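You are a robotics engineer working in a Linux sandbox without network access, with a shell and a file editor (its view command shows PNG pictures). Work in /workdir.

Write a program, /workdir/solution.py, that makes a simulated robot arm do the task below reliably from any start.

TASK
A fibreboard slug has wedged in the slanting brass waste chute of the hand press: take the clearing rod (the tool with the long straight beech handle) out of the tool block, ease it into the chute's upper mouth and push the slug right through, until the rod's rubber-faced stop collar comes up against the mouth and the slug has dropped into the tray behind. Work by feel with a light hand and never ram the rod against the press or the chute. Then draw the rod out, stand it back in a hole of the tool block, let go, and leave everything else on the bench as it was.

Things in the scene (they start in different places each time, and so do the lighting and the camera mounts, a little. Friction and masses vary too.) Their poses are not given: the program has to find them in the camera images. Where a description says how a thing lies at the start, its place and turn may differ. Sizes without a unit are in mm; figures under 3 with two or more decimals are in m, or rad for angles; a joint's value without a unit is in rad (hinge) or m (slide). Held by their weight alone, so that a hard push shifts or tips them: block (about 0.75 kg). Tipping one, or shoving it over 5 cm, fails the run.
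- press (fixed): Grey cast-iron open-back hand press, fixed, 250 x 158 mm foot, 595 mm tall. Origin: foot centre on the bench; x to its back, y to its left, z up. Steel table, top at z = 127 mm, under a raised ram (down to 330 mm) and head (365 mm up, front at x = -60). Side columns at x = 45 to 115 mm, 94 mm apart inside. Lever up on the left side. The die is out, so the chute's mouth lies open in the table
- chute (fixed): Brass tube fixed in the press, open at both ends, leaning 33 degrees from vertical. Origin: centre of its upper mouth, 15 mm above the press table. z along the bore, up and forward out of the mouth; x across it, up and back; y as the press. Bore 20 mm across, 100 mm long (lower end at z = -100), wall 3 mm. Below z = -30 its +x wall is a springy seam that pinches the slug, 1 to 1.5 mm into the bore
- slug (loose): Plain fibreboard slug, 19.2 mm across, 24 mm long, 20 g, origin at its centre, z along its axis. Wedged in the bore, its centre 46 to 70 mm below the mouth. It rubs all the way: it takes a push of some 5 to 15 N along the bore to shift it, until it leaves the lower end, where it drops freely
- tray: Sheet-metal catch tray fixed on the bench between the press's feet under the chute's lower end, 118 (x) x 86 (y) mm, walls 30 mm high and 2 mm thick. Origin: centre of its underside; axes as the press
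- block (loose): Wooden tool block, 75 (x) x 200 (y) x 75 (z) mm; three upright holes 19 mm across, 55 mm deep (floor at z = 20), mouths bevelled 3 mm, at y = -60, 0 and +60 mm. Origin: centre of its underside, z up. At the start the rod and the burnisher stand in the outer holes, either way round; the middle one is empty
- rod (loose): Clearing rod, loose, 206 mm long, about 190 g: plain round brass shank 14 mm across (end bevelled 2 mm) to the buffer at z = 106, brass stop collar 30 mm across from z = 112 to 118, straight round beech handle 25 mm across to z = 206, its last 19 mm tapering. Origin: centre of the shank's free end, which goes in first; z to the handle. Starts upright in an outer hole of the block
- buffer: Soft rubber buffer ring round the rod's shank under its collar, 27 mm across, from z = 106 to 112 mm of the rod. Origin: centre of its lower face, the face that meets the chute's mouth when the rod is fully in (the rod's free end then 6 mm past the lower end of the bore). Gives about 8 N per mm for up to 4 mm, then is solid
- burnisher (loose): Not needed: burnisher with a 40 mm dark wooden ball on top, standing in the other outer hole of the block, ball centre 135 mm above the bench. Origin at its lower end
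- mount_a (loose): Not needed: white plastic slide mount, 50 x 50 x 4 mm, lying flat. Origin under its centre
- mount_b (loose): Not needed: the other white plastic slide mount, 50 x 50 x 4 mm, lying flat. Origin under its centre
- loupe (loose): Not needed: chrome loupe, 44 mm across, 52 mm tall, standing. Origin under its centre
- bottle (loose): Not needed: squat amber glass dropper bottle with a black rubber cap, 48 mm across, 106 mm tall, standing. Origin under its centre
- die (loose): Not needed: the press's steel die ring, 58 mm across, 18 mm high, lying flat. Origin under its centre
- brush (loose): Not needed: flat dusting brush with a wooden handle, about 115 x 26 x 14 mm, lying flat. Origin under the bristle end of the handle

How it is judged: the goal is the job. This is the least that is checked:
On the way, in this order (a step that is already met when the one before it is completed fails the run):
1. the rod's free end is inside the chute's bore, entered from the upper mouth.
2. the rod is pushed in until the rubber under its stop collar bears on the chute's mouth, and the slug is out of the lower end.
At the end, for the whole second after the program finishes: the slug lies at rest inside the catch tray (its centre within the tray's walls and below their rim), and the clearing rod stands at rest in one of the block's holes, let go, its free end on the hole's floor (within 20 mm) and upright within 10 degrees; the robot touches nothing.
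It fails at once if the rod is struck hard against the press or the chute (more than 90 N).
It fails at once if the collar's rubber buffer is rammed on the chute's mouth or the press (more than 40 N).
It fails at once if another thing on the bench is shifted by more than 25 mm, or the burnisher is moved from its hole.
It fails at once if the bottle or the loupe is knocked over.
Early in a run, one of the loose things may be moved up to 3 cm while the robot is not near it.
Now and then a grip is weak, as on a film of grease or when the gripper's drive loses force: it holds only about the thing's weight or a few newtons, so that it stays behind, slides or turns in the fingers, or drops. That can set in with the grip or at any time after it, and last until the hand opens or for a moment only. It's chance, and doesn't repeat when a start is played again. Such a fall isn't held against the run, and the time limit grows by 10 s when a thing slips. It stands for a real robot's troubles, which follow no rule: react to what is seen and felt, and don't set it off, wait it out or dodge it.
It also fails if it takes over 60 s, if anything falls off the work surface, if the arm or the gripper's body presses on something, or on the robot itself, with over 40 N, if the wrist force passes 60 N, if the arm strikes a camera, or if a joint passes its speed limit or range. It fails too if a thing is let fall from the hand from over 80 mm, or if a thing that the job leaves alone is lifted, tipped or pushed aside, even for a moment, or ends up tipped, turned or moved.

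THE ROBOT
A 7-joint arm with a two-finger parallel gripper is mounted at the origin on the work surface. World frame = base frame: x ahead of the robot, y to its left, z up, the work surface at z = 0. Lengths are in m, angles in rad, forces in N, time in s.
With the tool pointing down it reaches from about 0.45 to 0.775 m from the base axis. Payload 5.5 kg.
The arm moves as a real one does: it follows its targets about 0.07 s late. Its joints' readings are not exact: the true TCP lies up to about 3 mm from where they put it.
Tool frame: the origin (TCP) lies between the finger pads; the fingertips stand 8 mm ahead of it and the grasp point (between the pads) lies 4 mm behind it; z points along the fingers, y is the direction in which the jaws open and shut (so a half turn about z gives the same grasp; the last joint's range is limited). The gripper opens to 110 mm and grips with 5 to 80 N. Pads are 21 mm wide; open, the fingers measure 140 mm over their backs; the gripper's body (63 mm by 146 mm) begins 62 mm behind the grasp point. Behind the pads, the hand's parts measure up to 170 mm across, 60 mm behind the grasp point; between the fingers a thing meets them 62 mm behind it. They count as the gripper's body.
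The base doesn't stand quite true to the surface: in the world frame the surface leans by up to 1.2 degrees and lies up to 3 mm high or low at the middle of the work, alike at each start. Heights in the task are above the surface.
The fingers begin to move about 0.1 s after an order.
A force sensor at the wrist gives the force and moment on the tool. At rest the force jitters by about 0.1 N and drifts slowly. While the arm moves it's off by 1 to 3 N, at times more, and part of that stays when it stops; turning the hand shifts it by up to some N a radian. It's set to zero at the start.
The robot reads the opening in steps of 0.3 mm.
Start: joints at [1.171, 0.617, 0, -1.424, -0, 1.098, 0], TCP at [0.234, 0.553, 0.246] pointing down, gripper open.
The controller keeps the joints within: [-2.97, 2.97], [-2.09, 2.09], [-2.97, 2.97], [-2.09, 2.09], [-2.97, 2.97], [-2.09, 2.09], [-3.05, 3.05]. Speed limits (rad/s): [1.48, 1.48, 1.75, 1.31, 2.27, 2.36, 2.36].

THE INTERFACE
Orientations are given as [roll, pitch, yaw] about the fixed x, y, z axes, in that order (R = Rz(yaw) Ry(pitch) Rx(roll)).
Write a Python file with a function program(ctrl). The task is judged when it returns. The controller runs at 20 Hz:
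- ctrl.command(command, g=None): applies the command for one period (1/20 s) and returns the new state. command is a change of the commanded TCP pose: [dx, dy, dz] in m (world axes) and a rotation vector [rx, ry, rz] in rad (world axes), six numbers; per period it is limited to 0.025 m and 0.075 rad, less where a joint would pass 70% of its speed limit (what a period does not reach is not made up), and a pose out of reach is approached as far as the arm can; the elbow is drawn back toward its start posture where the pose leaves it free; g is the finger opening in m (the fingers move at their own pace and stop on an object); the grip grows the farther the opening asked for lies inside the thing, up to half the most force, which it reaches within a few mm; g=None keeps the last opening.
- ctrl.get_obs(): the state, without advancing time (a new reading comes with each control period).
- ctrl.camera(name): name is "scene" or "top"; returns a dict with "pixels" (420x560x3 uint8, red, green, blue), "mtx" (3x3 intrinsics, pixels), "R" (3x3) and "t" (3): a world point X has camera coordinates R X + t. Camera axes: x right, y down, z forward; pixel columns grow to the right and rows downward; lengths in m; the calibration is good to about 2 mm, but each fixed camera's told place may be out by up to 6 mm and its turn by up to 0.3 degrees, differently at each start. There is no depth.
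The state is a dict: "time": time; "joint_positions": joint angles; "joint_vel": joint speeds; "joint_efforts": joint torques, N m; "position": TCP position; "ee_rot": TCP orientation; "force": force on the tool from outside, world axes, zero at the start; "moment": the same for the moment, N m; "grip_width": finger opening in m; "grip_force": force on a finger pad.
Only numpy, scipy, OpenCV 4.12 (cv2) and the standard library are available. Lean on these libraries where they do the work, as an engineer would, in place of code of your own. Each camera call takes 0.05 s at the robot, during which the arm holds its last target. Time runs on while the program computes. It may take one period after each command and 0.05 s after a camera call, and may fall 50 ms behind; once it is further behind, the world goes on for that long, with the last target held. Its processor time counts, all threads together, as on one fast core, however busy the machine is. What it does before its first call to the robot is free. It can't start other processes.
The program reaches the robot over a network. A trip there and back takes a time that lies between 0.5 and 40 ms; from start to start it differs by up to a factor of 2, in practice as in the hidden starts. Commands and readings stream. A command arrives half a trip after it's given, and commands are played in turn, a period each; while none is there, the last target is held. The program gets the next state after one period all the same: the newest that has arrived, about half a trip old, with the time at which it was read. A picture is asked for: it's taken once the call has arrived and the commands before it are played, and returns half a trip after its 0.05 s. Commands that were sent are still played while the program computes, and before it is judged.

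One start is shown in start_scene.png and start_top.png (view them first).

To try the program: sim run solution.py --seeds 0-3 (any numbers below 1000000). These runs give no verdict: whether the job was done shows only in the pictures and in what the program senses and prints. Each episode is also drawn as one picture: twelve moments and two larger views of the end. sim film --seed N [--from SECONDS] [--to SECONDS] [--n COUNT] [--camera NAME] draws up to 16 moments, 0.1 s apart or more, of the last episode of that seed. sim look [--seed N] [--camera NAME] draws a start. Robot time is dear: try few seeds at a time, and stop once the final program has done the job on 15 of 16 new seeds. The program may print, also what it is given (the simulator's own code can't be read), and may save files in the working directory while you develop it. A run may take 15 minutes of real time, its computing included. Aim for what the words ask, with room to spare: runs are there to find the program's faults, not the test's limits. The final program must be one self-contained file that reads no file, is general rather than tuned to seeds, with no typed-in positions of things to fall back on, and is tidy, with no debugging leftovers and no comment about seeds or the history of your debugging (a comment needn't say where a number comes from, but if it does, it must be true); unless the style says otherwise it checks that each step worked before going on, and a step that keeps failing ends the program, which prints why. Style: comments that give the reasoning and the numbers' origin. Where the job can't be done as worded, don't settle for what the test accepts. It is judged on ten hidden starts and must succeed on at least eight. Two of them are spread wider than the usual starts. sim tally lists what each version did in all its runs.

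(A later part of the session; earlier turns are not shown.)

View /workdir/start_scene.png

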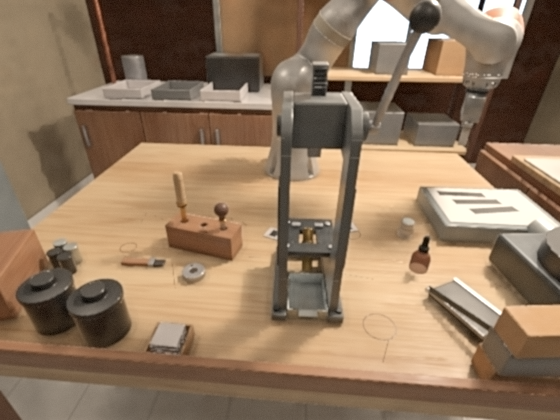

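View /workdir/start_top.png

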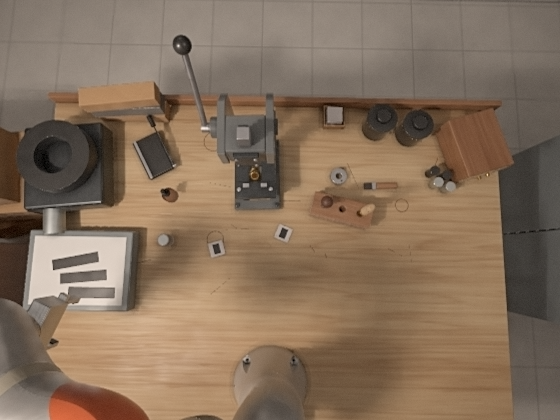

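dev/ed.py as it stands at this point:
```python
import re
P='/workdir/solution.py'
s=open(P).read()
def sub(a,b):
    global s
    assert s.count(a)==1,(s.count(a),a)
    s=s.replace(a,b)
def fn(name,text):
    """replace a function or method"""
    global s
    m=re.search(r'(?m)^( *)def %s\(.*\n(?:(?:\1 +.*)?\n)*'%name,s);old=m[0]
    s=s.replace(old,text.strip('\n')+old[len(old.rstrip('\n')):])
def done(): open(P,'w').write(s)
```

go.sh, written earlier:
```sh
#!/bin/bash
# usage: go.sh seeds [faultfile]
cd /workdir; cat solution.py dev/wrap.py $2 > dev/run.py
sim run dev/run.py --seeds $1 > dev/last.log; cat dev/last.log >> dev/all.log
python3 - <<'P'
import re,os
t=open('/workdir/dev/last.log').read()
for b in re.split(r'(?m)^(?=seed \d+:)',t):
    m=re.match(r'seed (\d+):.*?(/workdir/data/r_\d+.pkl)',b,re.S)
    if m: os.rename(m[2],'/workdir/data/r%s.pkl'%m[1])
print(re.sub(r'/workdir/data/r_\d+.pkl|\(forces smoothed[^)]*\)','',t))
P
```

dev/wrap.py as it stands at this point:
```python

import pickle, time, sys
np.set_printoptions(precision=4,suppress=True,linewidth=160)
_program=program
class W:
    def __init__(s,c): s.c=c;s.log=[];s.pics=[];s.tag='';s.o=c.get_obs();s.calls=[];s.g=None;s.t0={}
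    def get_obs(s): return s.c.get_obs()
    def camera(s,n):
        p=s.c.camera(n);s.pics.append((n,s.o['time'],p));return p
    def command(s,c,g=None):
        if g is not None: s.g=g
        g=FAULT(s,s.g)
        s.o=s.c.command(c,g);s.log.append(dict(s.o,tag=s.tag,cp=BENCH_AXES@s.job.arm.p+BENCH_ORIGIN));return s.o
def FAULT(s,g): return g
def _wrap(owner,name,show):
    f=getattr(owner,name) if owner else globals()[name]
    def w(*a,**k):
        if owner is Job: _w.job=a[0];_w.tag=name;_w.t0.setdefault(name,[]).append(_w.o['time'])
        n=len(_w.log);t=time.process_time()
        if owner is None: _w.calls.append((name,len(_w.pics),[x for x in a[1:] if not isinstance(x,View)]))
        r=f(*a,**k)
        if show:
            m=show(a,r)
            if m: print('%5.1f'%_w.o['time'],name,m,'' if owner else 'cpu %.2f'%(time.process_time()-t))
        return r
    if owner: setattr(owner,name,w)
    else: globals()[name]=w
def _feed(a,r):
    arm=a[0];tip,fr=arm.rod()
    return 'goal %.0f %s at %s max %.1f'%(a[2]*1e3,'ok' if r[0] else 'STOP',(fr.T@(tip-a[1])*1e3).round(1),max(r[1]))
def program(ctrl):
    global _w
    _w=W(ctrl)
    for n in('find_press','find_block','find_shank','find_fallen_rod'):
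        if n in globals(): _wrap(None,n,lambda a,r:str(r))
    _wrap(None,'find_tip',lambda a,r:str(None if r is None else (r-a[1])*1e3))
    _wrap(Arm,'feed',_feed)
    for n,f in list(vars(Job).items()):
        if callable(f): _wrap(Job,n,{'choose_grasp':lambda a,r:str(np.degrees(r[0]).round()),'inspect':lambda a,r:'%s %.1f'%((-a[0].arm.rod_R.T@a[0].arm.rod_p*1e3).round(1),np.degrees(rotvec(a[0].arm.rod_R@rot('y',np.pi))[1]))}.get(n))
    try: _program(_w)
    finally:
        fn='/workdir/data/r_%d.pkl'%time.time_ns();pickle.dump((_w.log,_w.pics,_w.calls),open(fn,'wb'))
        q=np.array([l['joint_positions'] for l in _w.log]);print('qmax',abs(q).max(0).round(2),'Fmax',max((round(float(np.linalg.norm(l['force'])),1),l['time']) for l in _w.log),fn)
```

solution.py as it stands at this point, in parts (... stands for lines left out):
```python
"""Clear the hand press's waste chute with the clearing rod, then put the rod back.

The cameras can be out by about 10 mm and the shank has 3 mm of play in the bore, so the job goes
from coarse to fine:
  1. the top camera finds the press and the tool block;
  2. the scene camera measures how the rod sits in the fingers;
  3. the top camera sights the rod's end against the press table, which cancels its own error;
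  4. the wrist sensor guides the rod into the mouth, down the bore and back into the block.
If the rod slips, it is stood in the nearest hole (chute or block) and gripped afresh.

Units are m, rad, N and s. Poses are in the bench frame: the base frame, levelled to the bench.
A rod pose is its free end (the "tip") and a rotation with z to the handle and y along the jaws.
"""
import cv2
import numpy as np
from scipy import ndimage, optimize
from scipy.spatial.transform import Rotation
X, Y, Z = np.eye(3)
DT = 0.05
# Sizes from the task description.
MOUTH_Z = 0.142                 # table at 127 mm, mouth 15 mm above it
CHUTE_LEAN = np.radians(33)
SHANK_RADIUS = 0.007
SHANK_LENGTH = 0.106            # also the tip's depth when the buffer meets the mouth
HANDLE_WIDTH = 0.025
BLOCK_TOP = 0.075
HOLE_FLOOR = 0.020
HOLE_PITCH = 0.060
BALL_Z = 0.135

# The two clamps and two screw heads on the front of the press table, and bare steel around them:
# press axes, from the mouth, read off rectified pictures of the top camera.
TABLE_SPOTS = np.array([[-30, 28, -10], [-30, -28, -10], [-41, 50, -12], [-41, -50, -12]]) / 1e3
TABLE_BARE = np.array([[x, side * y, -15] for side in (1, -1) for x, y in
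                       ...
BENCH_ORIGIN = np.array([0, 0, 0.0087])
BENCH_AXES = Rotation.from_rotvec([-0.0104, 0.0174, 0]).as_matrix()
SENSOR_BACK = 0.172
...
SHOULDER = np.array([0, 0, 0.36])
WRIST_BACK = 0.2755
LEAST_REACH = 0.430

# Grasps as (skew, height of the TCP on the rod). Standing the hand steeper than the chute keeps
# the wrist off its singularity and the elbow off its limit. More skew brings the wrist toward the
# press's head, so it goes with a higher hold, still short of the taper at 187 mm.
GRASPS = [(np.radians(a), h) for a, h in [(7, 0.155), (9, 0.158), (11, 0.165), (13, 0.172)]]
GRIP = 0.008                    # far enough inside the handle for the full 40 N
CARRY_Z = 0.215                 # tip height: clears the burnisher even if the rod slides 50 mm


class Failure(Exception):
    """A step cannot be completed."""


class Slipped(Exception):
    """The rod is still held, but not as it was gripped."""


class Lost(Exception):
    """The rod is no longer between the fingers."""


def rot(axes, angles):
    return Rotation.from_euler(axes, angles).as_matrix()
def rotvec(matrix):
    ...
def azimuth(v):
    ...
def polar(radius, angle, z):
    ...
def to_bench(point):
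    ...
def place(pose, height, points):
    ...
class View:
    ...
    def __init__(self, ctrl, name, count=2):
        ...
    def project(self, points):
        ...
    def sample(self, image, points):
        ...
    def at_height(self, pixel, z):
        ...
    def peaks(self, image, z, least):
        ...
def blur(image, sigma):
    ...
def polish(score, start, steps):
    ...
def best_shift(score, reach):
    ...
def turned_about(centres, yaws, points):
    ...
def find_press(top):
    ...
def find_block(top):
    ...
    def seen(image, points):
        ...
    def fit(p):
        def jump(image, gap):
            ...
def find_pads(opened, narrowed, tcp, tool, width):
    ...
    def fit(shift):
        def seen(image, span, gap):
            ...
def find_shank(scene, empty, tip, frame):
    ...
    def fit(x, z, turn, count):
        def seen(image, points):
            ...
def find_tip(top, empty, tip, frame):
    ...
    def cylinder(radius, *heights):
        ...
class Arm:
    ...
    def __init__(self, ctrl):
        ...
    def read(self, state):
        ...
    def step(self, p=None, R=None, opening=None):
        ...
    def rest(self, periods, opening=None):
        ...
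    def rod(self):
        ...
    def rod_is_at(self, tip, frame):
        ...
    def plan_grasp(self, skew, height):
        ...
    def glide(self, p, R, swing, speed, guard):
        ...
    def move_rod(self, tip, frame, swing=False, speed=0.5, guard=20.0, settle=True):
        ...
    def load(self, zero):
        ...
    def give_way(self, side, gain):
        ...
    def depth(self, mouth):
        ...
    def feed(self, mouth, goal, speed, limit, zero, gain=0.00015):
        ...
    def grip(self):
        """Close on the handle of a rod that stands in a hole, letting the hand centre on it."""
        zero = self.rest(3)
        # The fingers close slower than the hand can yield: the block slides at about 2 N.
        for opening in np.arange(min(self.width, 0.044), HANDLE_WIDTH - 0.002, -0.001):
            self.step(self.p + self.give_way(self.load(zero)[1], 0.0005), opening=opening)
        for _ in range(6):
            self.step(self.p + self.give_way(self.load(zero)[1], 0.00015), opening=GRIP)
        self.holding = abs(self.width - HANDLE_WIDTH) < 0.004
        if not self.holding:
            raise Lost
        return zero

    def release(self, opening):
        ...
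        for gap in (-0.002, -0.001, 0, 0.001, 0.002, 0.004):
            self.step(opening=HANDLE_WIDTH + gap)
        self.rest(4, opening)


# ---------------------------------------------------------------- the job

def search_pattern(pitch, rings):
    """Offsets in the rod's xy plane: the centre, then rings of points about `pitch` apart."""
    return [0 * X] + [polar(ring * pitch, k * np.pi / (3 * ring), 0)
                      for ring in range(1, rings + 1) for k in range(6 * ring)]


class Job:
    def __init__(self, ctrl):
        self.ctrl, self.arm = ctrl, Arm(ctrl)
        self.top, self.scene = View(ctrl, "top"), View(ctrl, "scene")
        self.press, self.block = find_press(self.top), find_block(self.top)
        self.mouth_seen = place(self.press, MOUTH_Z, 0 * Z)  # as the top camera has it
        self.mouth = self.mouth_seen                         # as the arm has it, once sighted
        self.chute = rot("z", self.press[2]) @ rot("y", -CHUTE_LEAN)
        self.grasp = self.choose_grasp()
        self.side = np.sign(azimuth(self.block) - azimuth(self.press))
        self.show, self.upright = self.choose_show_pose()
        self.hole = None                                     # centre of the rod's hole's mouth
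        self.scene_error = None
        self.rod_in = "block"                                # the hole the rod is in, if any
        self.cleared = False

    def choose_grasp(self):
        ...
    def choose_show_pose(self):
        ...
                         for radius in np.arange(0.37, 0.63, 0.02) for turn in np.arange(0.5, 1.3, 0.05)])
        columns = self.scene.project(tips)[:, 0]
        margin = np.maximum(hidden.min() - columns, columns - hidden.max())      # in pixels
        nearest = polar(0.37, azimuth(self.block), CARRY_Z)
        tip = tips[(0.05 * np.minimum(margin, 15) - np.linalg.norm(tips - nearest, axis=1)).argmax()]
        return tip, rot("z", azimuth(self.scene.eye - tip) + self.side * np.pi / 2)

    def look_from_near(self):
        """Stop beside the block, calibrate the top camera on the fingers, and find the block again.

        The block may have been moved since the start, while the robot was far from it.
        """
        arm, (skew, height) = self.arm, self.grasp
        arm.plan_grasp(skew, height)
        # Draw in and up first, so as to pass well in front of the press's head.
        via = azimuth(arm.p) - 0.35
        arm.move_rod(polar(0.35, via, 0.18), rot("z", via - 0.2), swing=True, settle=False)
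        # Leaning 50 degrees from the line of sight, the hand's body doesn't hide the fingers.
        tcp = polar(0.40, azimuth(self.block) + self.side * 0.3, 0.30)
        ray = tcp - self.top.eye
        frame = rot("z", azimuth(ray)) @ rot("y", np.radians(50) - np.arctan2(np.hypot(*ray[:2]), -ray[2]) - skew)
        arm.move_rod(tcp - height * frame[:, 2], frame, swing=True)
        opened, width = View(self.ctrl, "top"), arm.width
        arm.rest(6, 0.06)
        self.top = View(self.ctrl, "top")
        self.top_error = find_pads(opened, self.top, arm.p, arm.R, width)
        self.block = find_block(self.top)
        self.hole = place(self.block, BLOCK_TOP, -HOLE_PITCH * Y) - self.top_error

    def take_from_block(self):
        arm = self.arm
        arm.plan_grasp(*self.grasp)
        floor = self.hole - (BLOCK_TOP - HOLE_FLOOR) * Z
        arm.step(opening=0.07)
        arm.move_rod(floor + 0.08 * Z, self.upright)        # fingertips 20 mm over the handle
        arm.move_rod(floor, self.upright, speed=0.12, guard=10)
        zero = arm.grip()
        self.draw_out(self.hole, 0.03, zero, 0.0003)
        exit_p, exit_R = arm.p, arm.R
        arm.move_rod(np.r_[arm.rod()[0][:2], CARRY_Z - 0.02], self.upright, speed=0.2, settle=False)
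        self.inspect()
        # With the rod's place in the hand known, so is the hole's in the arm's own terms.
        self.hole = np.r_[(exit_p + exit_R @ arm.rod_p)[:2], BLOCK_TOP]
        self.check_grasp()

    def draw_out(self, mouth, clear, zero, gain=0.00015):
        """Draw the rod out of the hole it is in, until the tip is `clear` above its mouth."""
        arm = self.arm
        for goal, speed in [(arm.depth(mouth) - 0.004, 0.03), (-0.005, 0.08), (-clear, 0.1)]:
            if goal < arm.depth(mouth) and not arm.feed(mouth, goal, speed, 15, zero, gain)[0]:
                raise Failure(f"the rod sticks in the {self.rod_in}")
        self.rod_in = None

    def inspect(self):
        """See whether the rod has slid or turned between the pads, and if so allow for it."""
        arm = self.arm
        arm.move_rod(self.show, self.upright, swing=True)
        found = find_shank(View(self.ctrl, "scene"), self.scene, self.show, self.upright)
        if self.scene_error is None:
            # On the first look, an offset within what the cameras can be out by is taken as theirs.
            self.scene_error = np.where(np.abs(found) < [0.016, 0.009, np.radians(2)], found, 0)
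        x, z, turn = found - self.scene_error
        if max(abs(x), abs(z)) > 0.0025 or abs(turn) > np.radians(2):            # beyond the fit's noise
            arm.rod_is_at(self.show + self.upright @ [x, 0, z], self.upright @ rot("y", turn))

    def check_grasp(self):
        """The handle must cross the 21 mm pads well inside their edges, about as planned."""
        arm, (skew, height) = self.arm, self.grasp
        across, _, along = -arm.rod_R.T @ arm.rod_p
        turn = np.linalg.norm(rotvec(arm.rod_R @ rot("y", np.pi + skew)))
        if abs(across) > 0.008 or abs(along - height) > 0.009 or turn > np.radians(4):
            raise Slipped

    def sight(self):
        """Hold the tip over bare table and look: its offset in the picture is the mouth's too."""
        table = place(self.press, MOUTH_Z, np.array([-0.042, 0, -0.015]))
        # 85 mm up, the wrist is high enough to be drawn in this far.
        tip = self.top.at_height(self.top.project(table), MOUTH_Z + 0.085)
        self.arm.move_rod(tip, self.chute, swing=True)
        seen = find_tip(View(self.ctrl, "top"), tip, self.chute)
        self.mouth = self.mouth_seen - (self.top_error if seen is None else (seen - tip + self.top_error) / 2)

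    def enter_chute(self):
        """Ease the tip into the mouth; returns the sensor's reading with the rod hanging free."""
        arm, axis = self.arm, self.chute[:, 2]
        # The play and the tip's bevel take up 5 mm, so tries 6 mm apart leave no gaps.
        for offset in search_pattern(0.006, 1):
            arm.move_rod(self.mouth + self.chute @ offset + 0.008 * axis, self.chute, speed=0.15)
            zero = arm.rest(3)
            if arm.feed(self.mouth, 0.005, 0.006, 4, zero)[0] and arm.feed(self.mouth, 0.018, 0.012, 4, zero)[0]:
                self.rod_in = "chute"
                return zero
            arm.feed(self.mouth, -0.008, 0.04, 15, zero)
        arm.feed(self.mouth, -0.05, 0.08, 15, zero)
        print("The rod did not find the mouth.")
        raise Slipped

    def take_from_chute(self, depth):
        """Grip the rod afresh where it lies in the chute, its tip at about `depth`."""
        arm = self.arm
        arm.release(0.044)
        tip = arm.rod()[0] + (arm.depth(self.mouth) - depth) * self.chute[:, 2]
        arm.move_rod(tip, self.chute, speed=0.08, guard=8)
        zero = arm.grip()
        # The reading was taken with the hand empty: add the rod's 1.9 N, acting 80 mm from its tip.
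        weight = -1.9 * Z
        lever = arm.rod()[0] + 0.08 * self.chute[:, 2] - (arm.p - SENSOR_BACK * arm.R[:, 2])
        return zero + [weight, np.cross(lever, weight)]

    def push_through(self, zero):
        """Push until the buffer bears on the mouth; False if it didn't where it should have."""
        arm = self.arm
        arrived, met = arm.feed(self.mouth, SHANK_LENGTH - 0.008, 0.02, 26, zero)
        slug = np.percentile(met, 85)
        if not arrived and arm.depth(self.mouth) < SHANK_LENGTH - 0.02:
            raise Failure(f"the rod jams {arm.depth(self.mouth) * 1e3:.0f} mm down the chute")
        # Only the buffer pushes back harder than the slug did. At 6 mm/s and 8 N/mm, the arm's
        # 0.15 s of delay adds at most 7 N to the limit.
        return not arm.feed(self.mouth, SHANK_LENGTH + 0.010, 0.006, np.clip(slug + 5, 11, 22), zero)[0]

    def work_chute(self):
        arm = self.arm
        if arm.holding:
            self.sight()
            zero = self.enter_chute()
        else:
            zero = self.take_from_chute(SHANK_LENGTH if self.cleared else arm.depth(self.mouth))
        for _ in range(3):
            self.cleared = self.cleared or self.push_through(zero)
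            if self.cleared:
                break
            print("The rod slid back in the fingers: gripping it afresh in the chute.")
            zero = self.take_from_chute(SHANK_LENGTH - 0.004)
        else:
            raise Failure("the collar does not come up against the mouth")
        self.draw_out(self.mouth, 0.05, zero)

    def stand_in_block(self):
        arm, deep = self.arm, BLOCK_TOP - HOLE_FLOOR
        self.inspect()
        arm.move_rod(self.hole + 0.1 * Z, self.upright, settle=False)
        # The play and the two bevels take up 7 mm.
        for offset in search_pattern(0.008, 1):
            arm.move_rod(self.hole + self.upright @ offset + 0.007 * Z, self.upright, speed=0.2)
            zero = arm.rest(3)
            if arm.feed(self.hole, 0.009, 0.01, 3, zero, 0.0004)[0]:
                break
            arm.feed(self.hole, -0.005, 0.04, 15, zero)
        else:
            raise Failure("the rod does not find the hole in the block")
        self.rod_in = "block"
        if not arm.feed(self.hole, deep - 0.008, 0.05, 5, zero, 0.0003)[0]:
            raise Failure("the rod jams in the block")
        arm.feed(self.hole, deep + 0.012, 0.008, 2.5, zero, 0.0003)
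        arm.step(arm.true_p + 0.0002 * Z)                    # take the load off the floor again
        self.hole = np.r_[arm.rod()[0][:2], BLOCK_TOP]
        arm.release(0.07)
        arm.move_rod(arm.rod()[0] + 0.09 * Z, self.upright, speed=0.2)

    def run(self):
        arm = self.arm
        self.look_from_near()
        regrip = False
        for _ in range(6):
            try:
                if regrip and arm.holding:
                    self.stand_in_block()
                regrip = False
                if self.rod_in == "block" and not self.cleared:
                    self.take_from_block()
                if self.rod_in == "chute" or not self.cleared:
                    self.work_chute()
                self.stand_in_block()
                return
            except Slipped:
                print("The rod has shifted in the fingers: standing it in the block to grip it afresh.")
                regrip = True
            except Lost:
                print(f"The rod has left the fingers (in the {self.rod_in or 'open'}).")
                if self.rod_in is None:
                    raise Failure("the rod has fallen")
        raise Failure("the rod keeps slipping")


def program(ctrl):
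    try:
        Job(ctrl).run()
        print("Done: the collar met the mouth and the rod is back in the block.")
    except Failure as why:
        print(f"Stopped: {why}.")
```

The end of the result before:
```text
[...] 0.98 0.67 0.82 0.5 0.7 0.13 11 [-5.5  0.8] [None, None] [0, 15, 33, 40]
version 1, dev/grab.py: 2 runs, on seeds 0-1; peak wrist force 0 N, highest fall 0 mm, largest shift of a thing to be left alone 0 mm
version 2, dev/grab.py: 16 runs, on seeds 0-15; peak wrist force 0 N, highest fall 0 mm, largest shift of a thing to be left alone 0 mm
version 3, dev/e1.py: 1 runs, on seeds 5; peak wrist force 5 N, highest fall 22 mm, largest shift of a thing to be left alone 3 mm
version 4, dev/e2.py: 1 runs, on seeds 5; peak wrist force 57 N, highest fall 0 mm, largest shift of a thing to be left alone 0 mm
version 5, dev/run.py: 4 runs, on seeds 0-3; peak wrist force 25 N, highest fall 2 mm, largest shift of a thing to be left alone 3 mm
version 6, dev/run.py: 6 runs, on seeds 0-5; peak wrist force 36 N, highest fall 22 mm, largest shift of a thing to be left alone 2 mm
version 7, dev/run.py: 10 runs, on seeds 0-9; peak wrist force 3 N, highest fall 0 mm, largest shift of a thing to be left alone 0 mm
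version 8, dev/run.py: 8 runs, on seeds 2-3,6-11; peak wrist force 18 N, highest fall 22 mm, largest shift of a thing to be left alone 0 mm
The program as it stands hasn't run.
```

```bash
cd /workdir/dev; python3 - <<'E'
from ed import *
import ed
sub('''  1. the top camera finds the press and the tool block;
  2. the scene camera measures how the rod sits in the fingers;
  3. the top camera sights the rod's end against the press table, which cancels its own error;
''','''  1. the top camera finds the press and the tool block, and is calibrated on the fingers;
  2. the scene camera checks how the rod sits in the fingers, on the way out and on the way back;
  3. the top camera sights the rod's end against the press table, which cancels what error is left;
''')
fn('feed','''
    def feed(self, mouth, goal, speed, limit, zero, gain=CHUTE_GIVE):
        """Slide the rod along itself to the depth `goal`, giving way sideways.

        Stops early once the resistance passes `limit`. Returns (arrived, the resistances met).
        """
        axis = self.rod()[1][:, 2]
        sense = np.sign(goal - self.depth(mouth))
        met, rate = [], 0.0
        while True:
            push, side = self.load(zero)
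            met.append(sense * push)
            if met[-1] > limit or np.linalg.norm(side) > 12:
                # The target runs 0.1 s ahead of the arm: take that back before the force builds.
                self.step(self.p + ((self.true_p - self.p) @ axis) * axis)
                return False, met
            left = sense * (goal - self.depth(mouth))
            if left < 1e-5:
                return True, met
            # A side force slows the feed, so that the yielding can keep up. Starts and stops are soft.
            rate = min(speed / max(1, np.linalg.norm(side) / 1.5), rate + 0.02, 0.02 + np.sqrt(left))
            self.step(self.p - sense * min(rate * DT, left) * axis + self.give_way(side, gain))
''')
sub('''CARRY_Z = 0.215                 # tip height: clears the burnisher even if the rod slides 50 mm
''','''CARRY_Z = 0.215                 # tip height: clears the burnisher even if the rod slides 50 mm

# Endwise against metal, arm and grip measure about 50 N/mm, so speed sets the force of a touch:
# about 20 N at the first speed, used where a touch is likely, and twice that at the second.
TOUCH_SPEED = 0.006
WARY_SPEED = 0.012
# Sideways they are softer, 1 to 3 N/mm. The hand yields this much per period, in m/N: more in the
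# block, which slides at about 2 N.
CHUTE_GIVE = 0.00015
BLOCK_GIVE = 0.0004
''')
sub("self.load(zero)[1], 0.0005)","self.load(zero)[1], BLOCK_GIVE)")
sub("self.load(zero)[1], 0.00015)","self.load(zero)[1], CHUTE_GIVE)")
sub("""        # The fingers close slower than the hand can yield: the block slides at about 2 N.
        for opening in np.arange(min(self.width, 0.044), HANDLE""","""        # Each finger closes 0.5 mm a period, slower than the hand can yield.
        for opening in np.arange(0.040, HANDLE""")
sub('''letting the hand centre on it."""''','''letting the hand centre on it.

        Returns the sensor's reading from before, with the hand empty.
        """''')
sub("""        if not self.holding:
            raise Lost
        return zero""","        return zero")
fn('search_pattern','''
def search_pattern(pitch):
    """Offsets in the rod's xy plane: the centre, then a ring. The pads leave x the less certain."""
    return [0 * X] + [polar(pitch, np.radians(a), 0) for a in (180, 0, 60, 120, 240, 300)]
''')
i=ed.s.index("    def look_from_near");j=ed.s.index("def program(ctrl)")
ed.s=ed.s[:i]+'''    def look_from_near(self):
        """Stop beside the block, calibrate the top camera on the fingers, and find the block again.

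        The block may have been moved since the start, while the robot was far from it.
        """
        arm, (skew, height) = self.arm, self.grasp
        arm.plan_grasp(skew, height)
        arm.step(opening=0.11)
        # Leaning 50 degrees from the line of sight, the hand's body doesn't hide the fingers.
        tcp = polar(0.40, azimuth(self.block) + self.side * 0.3, 0.30)
        ray = tcp - self.top.eye
        lean = np.radians(50) - np.arctan2(np.hypot(*ray[:2]), -ray[2])
        frame = rot("z", azimuth(ray)) @ rot("y", lean - skew)
        arm.move_rod(tcp - height * frame[:, 2], frame, swing=True)
        opened, width = View(self.ctrl, "top"), arm.width
        arm.rest(6, 0.06)
        self.top = View(self.ctrl, "top")
        self.top_error = find_pads(opened, self.top, arm.p, arm.R, width)
        self.block = find_block(self.top)
        self.hole = place(self.block, BLOCK_TOP, -HOLE_PITCH * Y) - self.top_error

    def grip_in_block(self):
        """Grip the rod where it stands; returns the sensor's reading with the hand empty."""
        arm = self.arm
        for retry in (False, True):
            if retry:
                print("The fingers found no rod in the block: looking again.")
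                self.look_from_near()
            arm.plan_grasp(*self.grasp)
            floor = self.hole - HOLE_DEPTH * Z
            arm.step(opening=0.06)
            arm.move_rod(floor + 0.075 * Z, self.upright)    # fingertips 15 mm or more over the handle
            arm.move_rod(floor, self.upright, speed=0.12, guard=10)
            zero = arm.grip()
            if arm.holding:
                return zero
            self.let_go()
        raise Failure("the rod is not in its hole")

    def let_go(self):
        self.arm.release(0.07)
        self.arm.move_rod(self.arm.rod()[0] + 0.09 * Z, self.upright, speed=0.2)

    def take_from_block(self):
        arm = self.arm
        self.draw_out(self.hole, 0.005, self.grip_in_block(), BLOCK_GIVE)
        exit_p, exit_R = arm.p, arm.R
        arm.move_rod(np.r_[arm.rod()[0][:2], CARRY_Z - 0.02], self.upright, speed=0.2, settle=False)
        self.rod_in = None
        self.inspect()
        # The hole is where the tip left it, however the rod has turned out to sit in the hand.
        self.hole = np.r_[(exit_p + exit_R @ arm.rod_p)[:2], BLOCK_TOP]
        # The handle must cross the 21 mm pads inside their edges, and the hand clear the press's head.
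        skew, height = self.grasp
        across, _, along = -arm.rod_R.T @ arm.rod_p
        turn = np.linalg.norm(rotvec(arm.rod_R @ rot("y", np.pi + skew)))
        if abs(across) > 0.008 or abs(along - height) > 0.009 or turn > np.radians(3):
            raise Slipped("the rod sits badly in the fingers")

    def draw_out(self, mouth, clear, zero, gain=CHUTE_GIVE):
        """Draw the rod back along itself, until the tip is `clear` of the hole's mouth."""
        if not self.arm.feed(mouth, -clear, 0.09, 15, zero, gain)[0]:
            raise Failure("the rod sticks on its way out")

    def inspect(self):
        """See whether the rod has slid or turned between the pads, and if so allow for it."""
        arm = self.arm
        arm.move_rod(self.show, self.upright, swing=True)
        for _ in range(3):
            found = find_shank(View(self.ctrl, "scene"), self.scene, self.show, self.upright)
            if found is None:
                arm.rest(4)                                  # if it has just dropped, the fingers will tell
                continue
            if self.scene_error is None:
                # On the first look, an offset within what the camera can be out by is taken as its own.
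                self.scene_error = np.where(np.abs(found) < [0.014, 0.011, np.radians(2)], found, 0)
            x, z, turn = found - self.scene_error
            if max(abs(x), abs(z)) > 0.0025 or abs(turn) > np.radians(2):        # beyond the fit's noise
                arm.rod_is_at(self.show + self.upright @ [x, 0, z], self.upright @ rot("y", turn))
            if max(abs(x), abs(z)) < 0.015:
                return
            # A rod that has moved this far may move again as it is set upright: look once more.
            arm.move_rod(self.show, self.upright)
        raise Failure("the scene camera does not show the rod steady in the hand")

    def sight(self):
        """Hold the tip over bare table and look: its offset in the picture is the mouth's too."""
        table = place(self.press, MOUTH_Z, np.array([-0.042, 0, -0.015]))
        # With the tip 85 mm above the mouth, the wrist is high enough to be drawn in this far.
        tip = self.top.at_height(self.top.project(table), MOUTH_Z + 0.085)
        self.arm.move_rod(tip - self.top_error, self.chute, swing=True)
        offset = find_tip(View(self.ctrl, "top"), self.top, tip, self.chute)
        if offset is None or offset @ self.chute[:, 0] < -0.010:                 # 4 degrees of droop
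            raise Slipped("the rod has turned in the fingers")
        # Carry the offset along the line of sight into the mouth's plane. The tip's colour fades
        # toward its end: feeling for the bore's walls showed it 3.5 mm further on than it looks.
        ray, axis = tip - self.top.eye, self.chute[:, 2]
        offset += 0.0035 * self.chute[:, 0] - ray * (offset @ axis) / (ray @ axis)
        self.mouth = place(self.press, MOUTH_Z, 0 * Z) - self.top_error - offset

    def ease_in(self, mouth, frame, pitch, speed, gain):
        """Feel the tip 6 mm into a hole, trying around it if it lands on the rim.

        Returns the sensor's reading with the rod hanging free, or None if no try went in.
        """
        arm, standoff = self.arm, 0.008
        for offset in search_pattern(pitch):
            arm.move_rod(mouth + frame @ (offset + standoff * Z), frame, speed=0.18, guard=12)
            zero = arm.rest(3)
            # 3 N is above what the bevels take, and is reached on the rim even by a weak grip.
            if arm.feed(mouth, 0.006, speed, 3, zero, gain)[0]:
                return zero
            standoff = 0.002 - arm.depth(mouth)
            self.draw_out(mouth, standoff, zero, gain)
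        self.draw_out(mouth, 0.05, zero, gain)
        return None

    def grip_in_chute(self, depth):
        """Grip the rod afresh where it lies in the chute, its tip at about `depth`."""
        arm = self.arm
        arm.release(0.044)
        tip = arm.rod()[0] + (arm.depth(self.mouth) - depth) * self.chute[:, 2]
        arm.move_rod(tip, self.chute, speed=0.08, guard=10)
        zero = arm.grip()
        if not arm.holding:
            raise Failure("the rod is not in the chute")
        # The reading was taken with the hand empty: add the rod's 1.9 N, about 80 mm from its tip.
        weight = -1.9 * Z
        lever = arm.rod()[0] + 0.08 * self.chute[:, 2] - (arm.p - SENSOR_BACK * arm.R[:, 2])
        return zero + [weight, np.cross(lever, weight)]

    def push_through(self, zero):
        """Push until the buffer bears on the mouth; False if the hand passes there without feeling it.

        The buffer is known by pushing back 5 N harder than the slug did, at the right depth or
        after the slug has gone. At its 8 N/mm, the arm's delay then adds about 4 N.
        """
        arm, slug, felt, sliding = self.arm, 0.0, [], False
        near, end = SHANK_LENGTH - 0.007, SHANK_LENGTH + 0.009
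        while (depth := arm.depth(self.mouth)) < end - 1e-4:
            # Hurry only while the slug is felt to slide: then the rod is surely in the bore.
            speed = 0.008 if depth > near else 0.02 if sliding else WARY_SPEED
            limit = np.clip(slug + 5, 11, 24)
            arrived, met = arm.feed(self.mouth, min(depth + 6 * speed * DT, end), speed, limit, zero)
            felt += met
            sliding = arrived and min(met) > 3
            if sliding:
                slug = max(slug, np.median(met))
            elif not arrived:
                if arm.depth(self.mouth) > near or (slug > 4.5 and depth > 0.07 and min(felt[-20:]) < 1.5):
                    return True
                if limit >= 24:                              # well over the slug's 15 N at most
                    self.draw_out(self.mouth, 0.05, zero)
                    self.rod_in = None
                    raise Slipped(f"the rod jams {depth * 1e3:.0f} mm past the mouth")
                slug = limit
        return False

    def clear_chute(self):
        """Enter the chute (or take the rod up again in it), push the slug out, and withdraw."""
        if self.arm.holding:
            self.sight()
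            zero = self.ease_in(self.mouth, self.chute, 0.006, TOUCH_SPEED, CHUTE_GIVE)   # play + bevel: 5 mm
            if zero is None:
                raise Slipped("the rod does not find the mouth")
            self.rod_in = "chute"
        else:
            # Let go, it has slid down onto its collar, or onto the slug 34 to 58 mm in.
            zero = self.grip_in_chute(SHANK_LENGTH if self.cleared else 0.052)
        for regrip in range(3):
            if self.cleared:
                break
            if regrip:
                print("The rod slid back in the fingers: gripping it afresh in the chute.")
                zero = self.grip_in_chute(SHANK_LENGTH - 0.005)
            self.cleared = self.push_through(zero)
        self.draw_out(self.mouth, 0.05, zero)                # far enough even if the rod has slid
        self.rod_in = None
        if not self.cleared:
            raise Slipped("the collar does not come up against the mouth")

    def stand_in_block(self):
        arm = self.arm
        self.inspect()
        arm.move_rod(self.hole + 0.1 * Z, self.upright, settle=False)            # 20 mm above the burnisher
        self.rod_in = "block"
        zero = self.ease_in(self.hole, self.upright, 0.008, 0.01, BLOCK_GIVE)    # play + bevels: 7 mm
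        if zero is None:
            raise Failure("the rod does not find the hole in the block")
        for goal, speed, limit in [(0.012, WARY_SPEED, 3), (HOLE_DEPTH - 0.008, 0.04, 5),
                                   (HOLE_DEPTH + 0.012, 0.008, 2.5)]:
            if not arm.feed(self.hole, goal, speed, limit, zero, BLOCK_GIVE)[0]:
                break
        else:
            raise Failure("the rod does not meet the floor of the hole")
        if arm.depth(self.hole) < 0.02:
            raise Failure("the rod jams in the block")
        arm.step(arm.p + 0.0002 * Z)                         # take the load off the floor again
        self.hole = np.r_[arm.rod()[0][:2], BLOCK_TOP]
        self.let_go()

    def run(self):
        arm = self.arm
        arm.plan_grasp(*self.grasp)
        # Draw in and up first, so as to pass well in front of the press's head.
        via = azimuth(arm.p) - 0.35
        arm.move_rod(polar(0.35, via, 0.18), rot("z", via - 0.2), swing=True, settle=False)
        self.look_from_near()
        for _ in range(5):
            try:
                if arm.holding:
                    self.stand_in_block()
                if self.rod_in == "block" and self.cleared:
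                    self.grip_in_block()                     # it slipped over the hole: feel that it stands there
                    self.let_go()
                    return
                if self.rod_in == "block":
                    self.take_from_block()
                self.clear_chute()
                self.stand_in_block()
                return
            except Slipped as why:
                print(f"Back to the block for a fresh grip: {why}.")
            except Lost:
                if self.rod_in is None:
                    raise Failure("the rod has dropped out of the fingers on the way") from None
                print(f"The rod has left the fingers at the {self.rod_in}: gripping it again.")
        raise Failure("the rod keeps slipping")


'''+ed.s[j:]
sub("HOLE_FLOOR = 0.020","HOLE_DEPTH = 0.055")
sub("""        self.mouth_seen = place(self.press, MOUTH_Z, 0 * Z)  # as the top camera has it
        self.mouth = self.mouth_seen                         # as the arm has it, once sighted
""","""        self.mouth = place(self.press, MOUTH_Z, 0 * Z)
""")
sub("        self.scene_error = None\n","        self.top_error = self.scene_error = None             # how far each camera is out\n")
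sub("# the hole the rod is in, if any","# the hole the rod is in or over, if any")
done()
E
python3 - <<'E'
s=open('wrap.py').read()
s=s.replace("(r-a[1])*1e3","r*1e3").replace("'find_press','find_block',","'find_press','find_block','find_pads',")
s=s.replace("    arm=a[0];tip,fr=arm.rod()\n","    arm=a[0];tip,fr=arm.rod()\n    if r[0] and a[2]!=.006 and not .07<a[2]<.076: return\n")
open('wrap.py','w').write(s)
E
./go.sh 20-31 | grep -v drawn
```

```text
seed 20: ran (40.13 s, 0.07 s of it while the program computed)
  peaks : {'wrist_N': 13.47, 'joint_speed': 0.53}
  printed:
      0.0 find_press [0.5873 0.0399 0.0076] cpu 0.22
      0.0 find_block [ 0.442  -0.3721 -2.8866] cpu 0.24
      0.0 choose_grasp 11.0 
      6.0 find_pads [-0.0004 -0.0076  0.    ] cpu 0.09
      6.0 find_block [ 0.442  -0.3717 -2.8863] cpu 0.23
     13.9 find_shank [ 0.0022 -0.0038  0.0149] cpu 0.34
     13.9 inspect [  0.   0. 165.] -11.0 
     16.1 find_tip [0.7244 4.3698 0.    ] cpu 0.01
     19.9 feed goal 6 ok at [-0. -0. -6.] max 0.2 
     24.8 feed goal 73 ok at [ -0.    0.  -73.2] max 6.4 
     26.8 feed goal 108 STOP at [  -0.    -0.  -106.3] max 12.0 
     30.6 find_shank [ 0.001  -0.0023  0.0144] cpu 0.32
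     30.6 inspect [  0.   0. 165.] -11.0 
     34.6 feed goal 6 ok at [-0.  0. -6.] max 0.5 
     37.1 feed goal 67 STOP at [ -0.    0.  -55.1] max 8.0 
    Done: the collar met the mouth and the rod is back in the block.
    qmax [1.17 0.64 0.74 2.03 0.57 1.47 0.65] Fmax (15.7, 37.1333) 
seed 21: ran (39.98 s, 0.06 s of it while the program computed)
  peaks : {'wrist_N': 14.44, 'joint_speed': 0.53}
  printed:
      0.0 find_press [ 0.6754  0.1218 -0.2464] cpu 0.17
      0.0 find_block [ 0.5069 -0.2171 -2.9849] cpu 0.22
      0.0 choose_grasp 7.0 
      6.0 find_pads [0.004  0.0031 0.    ] cpu 0.09
      6.0 find_block [ 0.5069 -0.2171 -2.9853] cpu 0.27
     13.8 find_shank [ 0.0052 -0.0003  0.0066] cpu 0.28
     13.8 inspect [ -0.   0. 155.] -7.0 
     15.8 find_tip [4.4514 2.1792 0.    ] cpu 0.02
     19.6 feed goal 6 ok at [-0. -0. -6.] max 0.2 
     24.7 feed goal 74 ok at [ -0.   -0.  -74.4] max 7.9 
     26.9 feed goal 107 STOP at [  -0.    -1.2 -105.6] max 13.6 
     30.6 find_shank [ 0.0047 -0.0003  0.0152] cpu 0.18
     30.6 inspect [ -0.   0. 155.] -7.0 
     34.5 feed goal 6 ok at [ 0.4 -1.  -6. ] max 0.6 
     37.0 feed goal 67 STOP at [  0.4  -1.1 -55.1] max 10.3 
    Done: the collar met the mouth and the rod is back in the block.
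    qmax [1.17 0.66 0.73 1.95 0.69 1.46 1.01] Fmax (17.9, 37.05) 
seed 22: stopped at 80.00 s: out of time (80.0 s, 0.38 s of it while the program computed)
  peaks : {'wrist_N': 13.12, 'joint_speed': 0.59}
  printed:
      0.0 find_press [0.6288 0.0294 0.0865] cpu 0.24
      0.0 find_block [ 0.4836 -0.3724 -2.9088] cpu 0.23
      0.0 choose_grasp 7.0 
      6.2 find_pads [-0.0029 -0.0041  0.    ] cpu 0.09
      6.2 find_block [ 0.4835 -0.3723 -2.9069] cpu 0.26
     14.4 find_shank [-0.0034 -0.0032  0.0044] cpu 0.26
     14.4 inspect [ -0.   0. 155.] -7.0 
     16.6 find_tip [-13.0585   0.7506   0.    ] cpu 0.02
    Back to the block for a fresh grip: the rod has turned in the fingers.
     18.8 find_shank [-0.0224 -0.0028  0.12  ] cpu 0.22
     19.5 find_shank [-0.0053 -0.0034  0.0072] cpu 0.27
     19.5 inspect [  1.    0.  155.7] -0.4 
     23.8 feed goal 6 ok at [ 0.2 -0.3 -6. ] max 0.4 
     26.2 feed goal 67 STOP at [  0.2  -0.4 -54.3] max 5.7 
     34.9 find_shank [-0.0063 -0.0017  0.0114] cpu 0.18
     34.9 inspect [  1.8   0.  153.5] -6.6 
     37.1 find_tip None cpu 0.01
    Back to the block for a fresh grip: the rod has turned in the fingers.
     39.3 find_shank [-0.0508  0.0024  0.2897] cpu 0.22
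     40.3 find_shank [-0.0033 -0.0033  0.0057] cpu 0.18
     40.3 inspect [  5.6  -0.  155.8] 9.8 
     44.4 feed goal 6 ok at [ 0.2 -0.3 -6. ] max 0.3 
     46.8 feed goal 67 STOP at [  0.2  -0.3 -54.1] max 8.6 
     55.8 find_shank [-0.0029 -0.0032  0.013 ] cpu 0.20
     55.8 inspect [ -0.   0. 155.] -7.0 
     58.0 find_tip [5.1357 2.8618 0.    ] cpu 0.01
     61.9 feed goal 6 ok at [ 0. -0. -6.] max 0.3 
     66.7 feed goal 73 ok at [  0.   -0.  -73.2] max 7.8 
     68.9 feed goal 106 STOP at [   0.1    0.  -104.7] max 12.8 
     72.7 find_shank [-0.0036 -0.0032  0.0102] cpu 0.34
     72.7 inspect [ -0.   0. 155.] -7.0 
     76.9 feed goal 6 ok at [ 0.3 -0.2 -6. ] max 0.5 
     79.5 feed goal 67 STOP at [  0.5  -0.3 -55.1] max 6.6 
    qmax [1.17 0.69 0.78 1.99 0.62 1.49 0.87] Fmax (13.8, 79.4667) 
seed 23: ran (41.53 s, 0.14 s of it while the program computed)
  peaks : {'wrist_N': 14.81, 'joint_speed': 0.7}
  printed:
      0.0 find_press [ 0.6484 -0.0012 -0.2474] cpu 0.20
      0.0 find_block [ 0.5157 -0.3797 -0.0375] cpu 0.28
      0.0 choose_grasp 7.0 
      6.1 find_pads [-0.0011 -0.0042  0.    ] cpu 0.09
      6.1 find_block [ 0.5157 -0.3793 -0.1377] cpu 0.31
     15.2 find_shank [-0.0024 -0.0023 -0.0014] cpu 0.23
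     15.2 inspect [ -0.   0. 155.] -7.0 
     17.2 find_tip [-4.5523  2.8597  0.    ] cpu 0.01
     21.1 feed goal 6 ok at [-0. -0. -6.] max 0.4 
     25.9 feed goal 71 ok at [  0.   -0.  -70.8] max 7.7 
     28.0 feed goal 106 STOP at [  -1.4    0.3 -104.3] max 15.1 
     31.6 find_shank [-0.0127 -0.0029  0.0626] cpu 0.19
     31.6 inspect [  0.3  -0.  156. ] -3.3 
     36.0 feed goal 6 ok at [-0. -0. -6.] max 0.4 
     38.6 feed goal 67 STOP at [ -0.   -0.  -55.1] max 5.1 
    Done: the collar met the mouth and the rod is back in the block.
    qmax [1.17 0.93 0.78 1.95 0.62 1.63 0.68] Fmax (17.8, 27.975) 
seed 24: ran (44.81 s, 0.15 s of it while the program computed)
  peaks : {'wrist_N': 13.83, 'joint_speed': 0.7}
  printed:
      0.0 find_press [ 0.626   0.1367 -0.0041] cpu 0.11
      0.0 find_block [ 0.5684 -0.3876 -3.0547] cpu 0.14
      0.0 choose_grasp 7.0 
      6.1 find_pads [-0.0031  0.0059  0.    ] cpu 0.09
      6.1 find_block [ 0.5684 -0.3873 -3.0533] cpu 0.20
     15.7 find_shank [-0.0025 -0.0043  0.0401] cpu 0.18
     15.7 inspect [ -6.2  -0.  154.9] -4.7 
     17.9 find_tip [0.6385 3.6589 0.    ] cpu 0.01
     21.8 feed goal 6 ok at [ 0.  0. -6.] max 0.4 
     26.6 feed goal 73 ok at [ -0.   -0.  -73.2] max 7.2 
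     28.8 feed goal 110 STOP at [   0.2    0.  -107.9] max 13.5 
     32.6 find_shank [ 0.004  -0.0022 -0.0513] cpu 0.20
     32.6 inspect [ -4.9  -0.  153.2] -7.6 
     36.9 feed goal 6 STOP at [-0.   0.   1.6] max 7.5 
     37.8 feed goal 6 STOP at [-8.   0.   1.7] max 10.7 
     39.5 feed goal 6 ok at [ 8. -0. -6.] max 0.4 
     41.9 feed goal 67 STOP at [  8.   -0.  -53.2] max 10.0 
    Done: the collar met the mouth and the rod is back in the block.
    qmax [1.17 0.9  0.75 1.98 0.61 1.57 0.78] Fmax (15.5, 37.8167) 
seed 25: stopped at 7.79 s: the arm or the gripper's body pressed on something with over 40 N (arm wrist1 on press_c19) (7.79 s, 0.12 s of it while the program computed)
  peaks : {'wrist_N': 3.83, 'joint_speed': 0.7}
  printed:
      0.0 find_press [ 0.6304  0.0315 -0.0581] cpu 0.09
      0.0 find_block [0.9133 0.0865 2.8221] cpu 0.15
      0.0 choose_grasp 7.0 
      4.7 find_pads [-0.0024  0.0008  0.    ] cpu 0.05
      4.7 find_block [0.9135 0.0937 3.1091] cpu 0.16
    qmax [1.17 1.37 0.19 1.95 0.5  1.88 1.16] Fmax (2.8, 0.7083) 
seed 26: ran (43.27 s, 0.29 s of it while the program computed)
  peaks : {'wrist_N': 15.12, 'joint_speed': 0.56}
  printed:
      0.0 find_press [0.6315 0.0803 0.1236] cpu 0.13
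      0.0 find_block [ 0.4936 -0.224  -0.2103] cpu 0.14
      0.0 choose_grasp 7.0 
      6.0 find_pads [-0.0056  0.0013  0.    ] cpu 0.05
      6.0 find_block [ 0.4936 -0.2252 -0.261 ] cpu 0.16
     14.3 find_shank [-0.0018 -0.0104  0.005 ] cpu 0.32
     14.3 inspect [ -0.   0. 155.] -7.0 
     16.6 find_tip [2.956  0.8154 0.    ] cpu 0.01
     20.5 feed goal 6 ok at [ 0.9  0.  -6. ] max 0.7 
     25.3 feed goal 73 ok at [  1.    0.1 -73.2] max 7.4 
     27.3 feed goal 106 STOP at [   1.4    0.1 -103.6] max 14.6 
     31.2 find_shank [-0.0017 -0.0105  0.0152] cpu 0.22
     31.2 inspect [ -0.   0. 155.] -7.0 
     34.5 feed goal 6 STOP at [-0.  -0.   3.3] max 3.3 
     35.4 feed goal 6 STOP at [-8.   0.   3.7] max 10.1 
     36.5 feed goal 6 STOP at [ 8.  -0.   3.6] max 12.5 
     38.3 feed goal 6 ok at [ 3.1  6.3 -6. ] max 0.9 
     40.3 feed goal 67 STOP at [  2.9   6.2 -51.1] max 9.7 
    Done: the collar met the mouth and the rod is back in the block.
    qmax [1.17 0.69 0.77 1.95 0.7  1.47 0.9 ] Fmax (17.9, 36.4833) 
seed 27: ran (44.16 s, 0.13 s of it while the program computed)
  peaks : {'wrist_N': 14.43, 'joint_speed': 0.7}
  printed:
      0.0 find_press [ 0.6747 -0.0827 -0.1079] cpu 0.20
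      0.0 find_block [ 0.4233 -0.2758 -0.1142] cpu 0.19
      0.0 choose_grasp 7.0 
      6.1 find_pads [ 0.0048 -0.0053  0.    ] cpu 0.05
      6.1 find_block [ 0.4233 -0.2758 -0.1115] cpu 0.14
     13.7 find_shank [-0.0024  0.0249  0.0097] cpu 0.18
     14.4 find_shank [-0.001  -0.0323  0.0068] cpu 0.18
     15.1 find_shank [-0.0005 -0.0005 -0.0211] cpu 0.22
     15.1 inspect [ -0.9   0.  162.3] -7.2 
     17.8 find_tip [-3.0838  2.9114  0.    ] cpu 0.01
     21.6 feed goal 6 ok at [ 0.  0. -6.] max 0.3 
     26.7 feed goal 72 ok at [ -0.   0. -72.] max 5.1 
     29.7 feed goal 114 STOP at [  -0.8    0.  -112.7] max 11.9 
     33.8 find_shank [-0.0014 -0.0002 -0.0263] cpu 0.19
     33.8 inspect [  3.9   0.  162.5] -9.2 
     37.7 feed goal 6 ok at [ 0.  0. -6.] max 0.2 
     41.2 feed goal 67 STOP at [  0.4  -0.3 -62.7] max 10.0 
    Done: the collar met the mouth and the rod is back in the block.
    qmax [1.17 0.66 0.75 1.95 0.62 1.6  0.62] Fmax (16.3, 41.2167) 
seed 28: ran (39.62 s, 0.16 s of it while the program computed)
  peaks : {'wrist_N': 15.56, 'joint_speed': 0.53}
  printed:
      0.0 find_press [ 0.6268  0.0534 -0.2566] cpu 0.12
      0.0 find_block [ 0.5274 -0.2161  3.0216] cpu 0.15
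      0.0 choose_grasp 7.0 
      6.1 find_pads [-0.0001  0.0027  0.    ] cpu 0.06
      6.1 find_block [ 0.5278 -0.216   3.044 ] cpu 0.20
     13.8 find_shank [-0.0033 -0.0046  0.0126] cpu 0.18
     13.8 inspect [ -0.   0. 155.] -7.0 
     15.7 find_tip [-1.5603  5.8618  0.    ] cpu 0.01
     19.6 feed goal 6 ok at [ 0.  0. -6.] max 0.4 
     24.7 feed goal 74 ok at [ -0.   -0.1 -74.4] max 8.6 
     26.8 feed goal 109 STOP at [  -0.8   -0.6 -108.3] max 15.4 
     30.4 find_shank [-0.0051 -0.0046  0.0188] cpu 0.18
     30.4 inspect [ -0.   0. 155.] -7.0 
     34.1 feed goal 6 ok at [-0.  0. -6.] max 0.3 
     36.7 feed goal 67 STOP at [ -0.   0. -55.] max 9.3 
    Done: the collar met the mouth and the rod is back in the block.
    qmax [1.17 0.68 0.77 1.96 0.73 1.47 0.91] Fmax (17.3, 26.8417) 
seed 29: stopped at 80.00 s: out of time (80.0 s, 0.38 s of it while the program computed)
  peaks : {'wrist_N': 38.3, 'joint_speed': 0.58}
  printed:
      0.0 find_press [ 0.5559  0.0146 -0.1447] cpu 0.14
      0.0 find_block [ 0.4462 -0.3458  2.9023] cpu 0.14
      0.0 choose_grasp 13.0 
      6.0 find_pads [ 0.0026 -0.0012  0.    ] cpu 0.05
      6.0 find_block [ 0.4457 -0.3437  2.9117] cpu 0.15
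     14.1 find_shank [ 0.0109 -0.0046 -0.0372] cpu 0.19
     14.1 inspect [  6.4  -0.  171.9] -15.1 
     16.1 find_tip [3.617  2.8071 0.    ] cpu 0.01
     18.1 feed goal 6 STOP at [ 0.  -0.   5.8] max 3.3 
     21.1 feed goal 6 ok at [-6. -0. -6.] max 0.9 
     21.6 feed goal 13 STOP at [ -6.   -0.  -10.2] max 14.9 
     21.6 feed goal 14 STOP at [ -6.   -0.  -10.7] max 30.9 
     21.8 feed goal 14 STOP at [ -6.   -0.  -10.6] max 26.5 
     21.8 feed goal 14 STOP at [ -6.  -0. -11.] max 43.8 
    Back to the block for a fresh grip: the rod jams 11 mm past the mouth.
     24.4 find_shank [-0.0022 -0.      0.0271] cpu 0.23
     24.4 inspect [ 14.9  -0.  167.8] -13.6 
     28.5 feed goal 6 ok at [ 0.  0. -6.] max 0.4 
     31.3 feed goal 67 STOP at [ -0.5   0.2 -56.7] max 6.9 
     39.6 find_shank [ 0.01   -0.0107 -0.0401] cpu 0.22
     39.6 inspect [  8.   0. 178.] -15.3 
    Back to the block for a fresh grip: the rod sits badly in the fingers.
     40.4 find_shank [ 0.0024 -0.0037  0.1025] cpu 0.17
     40.4 inspect [ -1.7   0.  177.8] -9.4 
     44.1 feed goal 6 STOP at [ 0.   0.  -3.1] max 7.8 
     45.2 feed goal 6 ok at [-8. -0. -6.] max 0.5 
     48.0 feed goal 67 STOP at [ -6.1   0.5 -57.5] max 5.6 
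     56.4 find_shank [ 0.0164 -0.006  -0.0565] cpu 0.26
     56.4 inspect [  4.3   0.  173.5] -16.2 
    Back to the block for a fresh grip: the rod sits badly in the fingers.
     57.2 find_shank [ 0.0122 -0.0044 -0.0093] cpu 0.19
     57.2 inspect [  4.3   0.  173.5] -16.2 
     61.1 feed goal 6 ok at [ 0.  0. -6.] max 0.4 
     63.8 feed goal 67 STOP at [  0.    0.  -56.2] max 11.9 
     72.2 find_shank [ 0.0132 -0.0045 -0.0253] cpu 0.34
     72.2 inspect [ -0.   0. 172.] -13.0 
     74.3 find_tip [5.0284 2.0779 0.    ] cpu 0.02
     78.2 feed goal 6 ok at [-0. -0. -6.] max 0.5 
    qmax [1.17 0.7  0.72 2.09 0.61 1.54 0.73] Fmax (45.6, 21.75) 
seed 30: ran (23.45 s, 0.15 s of it while the program computed)
  peaks : {'wrist_N': 3.37, 'joint_speed': 0.7}
  printed:
      0.0 find_press [0.6532 0.0038 0.0372] cpu 0.13
      0.0 find_block [ 0.5407 -0.3364  0.2542] cpu 0.14
      0.0 choose_grasp 7.0 
      6.1 find_pads [-0.0022 -0.0027  0.    ] cpu 0.05
      6.1 find_block [ 0.5405 -0.3354  0.2547] cpu 0.14
    The fingers found no rod in the block: looking again.
     15.7 find_pads [-0.0018 -0.0025  0.    ] cpu 0.07
     15.7 find_block [ 0.5397 -0.3364  0.2115] cpu 0.16
    Stopped: the rod is not in its hole.
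    qmax [1.17 0.95 0.72 1.95 0.65 1.48 0.81] Fmax (5.2, 8.175) 
seed 31: ran (40.91 s, 0.18 s of it while the program computed)
  peaks : {'wrist_N': 13.62, 'joint_speed': 0.66}
  printed:
      0.0 find_press [ 0.6832  0.1066 -0.009 ] cpu 0.12
      0.0 find_block [ 0.5601 -0.2193 -0.3074] cpu 0.14
      0.0 choose_grasp 7.0 
      6.0 find_pads [ 0.0075 -0.0003  0.    ] cpu 0.06
      6.0 find_block [ 0.5634 -0.22   -0.3406] cpu 0.14
     14.4 find_shank [ 0.0064  0.0036 -0.005 ] cpu 0.22
     14.4 inspect [ -0.   0. 155.] -7.0 
     16.6 find_tip [1.4539 2.2678 0.    ] cpu 0.01
     20.5 feed goal 6 ok at [-0. -0. -6.] max 0.4 
     25.3 feed goal 73 ok at [ -0.   -0.1 -73.2] max 7.4 
     27.4 feed goal 108 STOP at [  -0.3   -0.3 -106.4] max 13.2 
     31.2 find_shank [0.0046 0.0036 0.0194] cpu 0.19
     31.2 inspect [ -0.   0. 155.] -7.0 
     35.4 feed goal 6 ok at [ 0.  0. -6.] max 0.4 
     38.0 feed goal 67 STOP at [  0.    0.  -55.1] max 9.8 
    Done: the collar met the mouth and the rod is back in the block.
    qmax [1.17 0.77 0.71 1.95 0.69 1.5  0.93] Fmax (15.2, 27.3583) 
12 run
```

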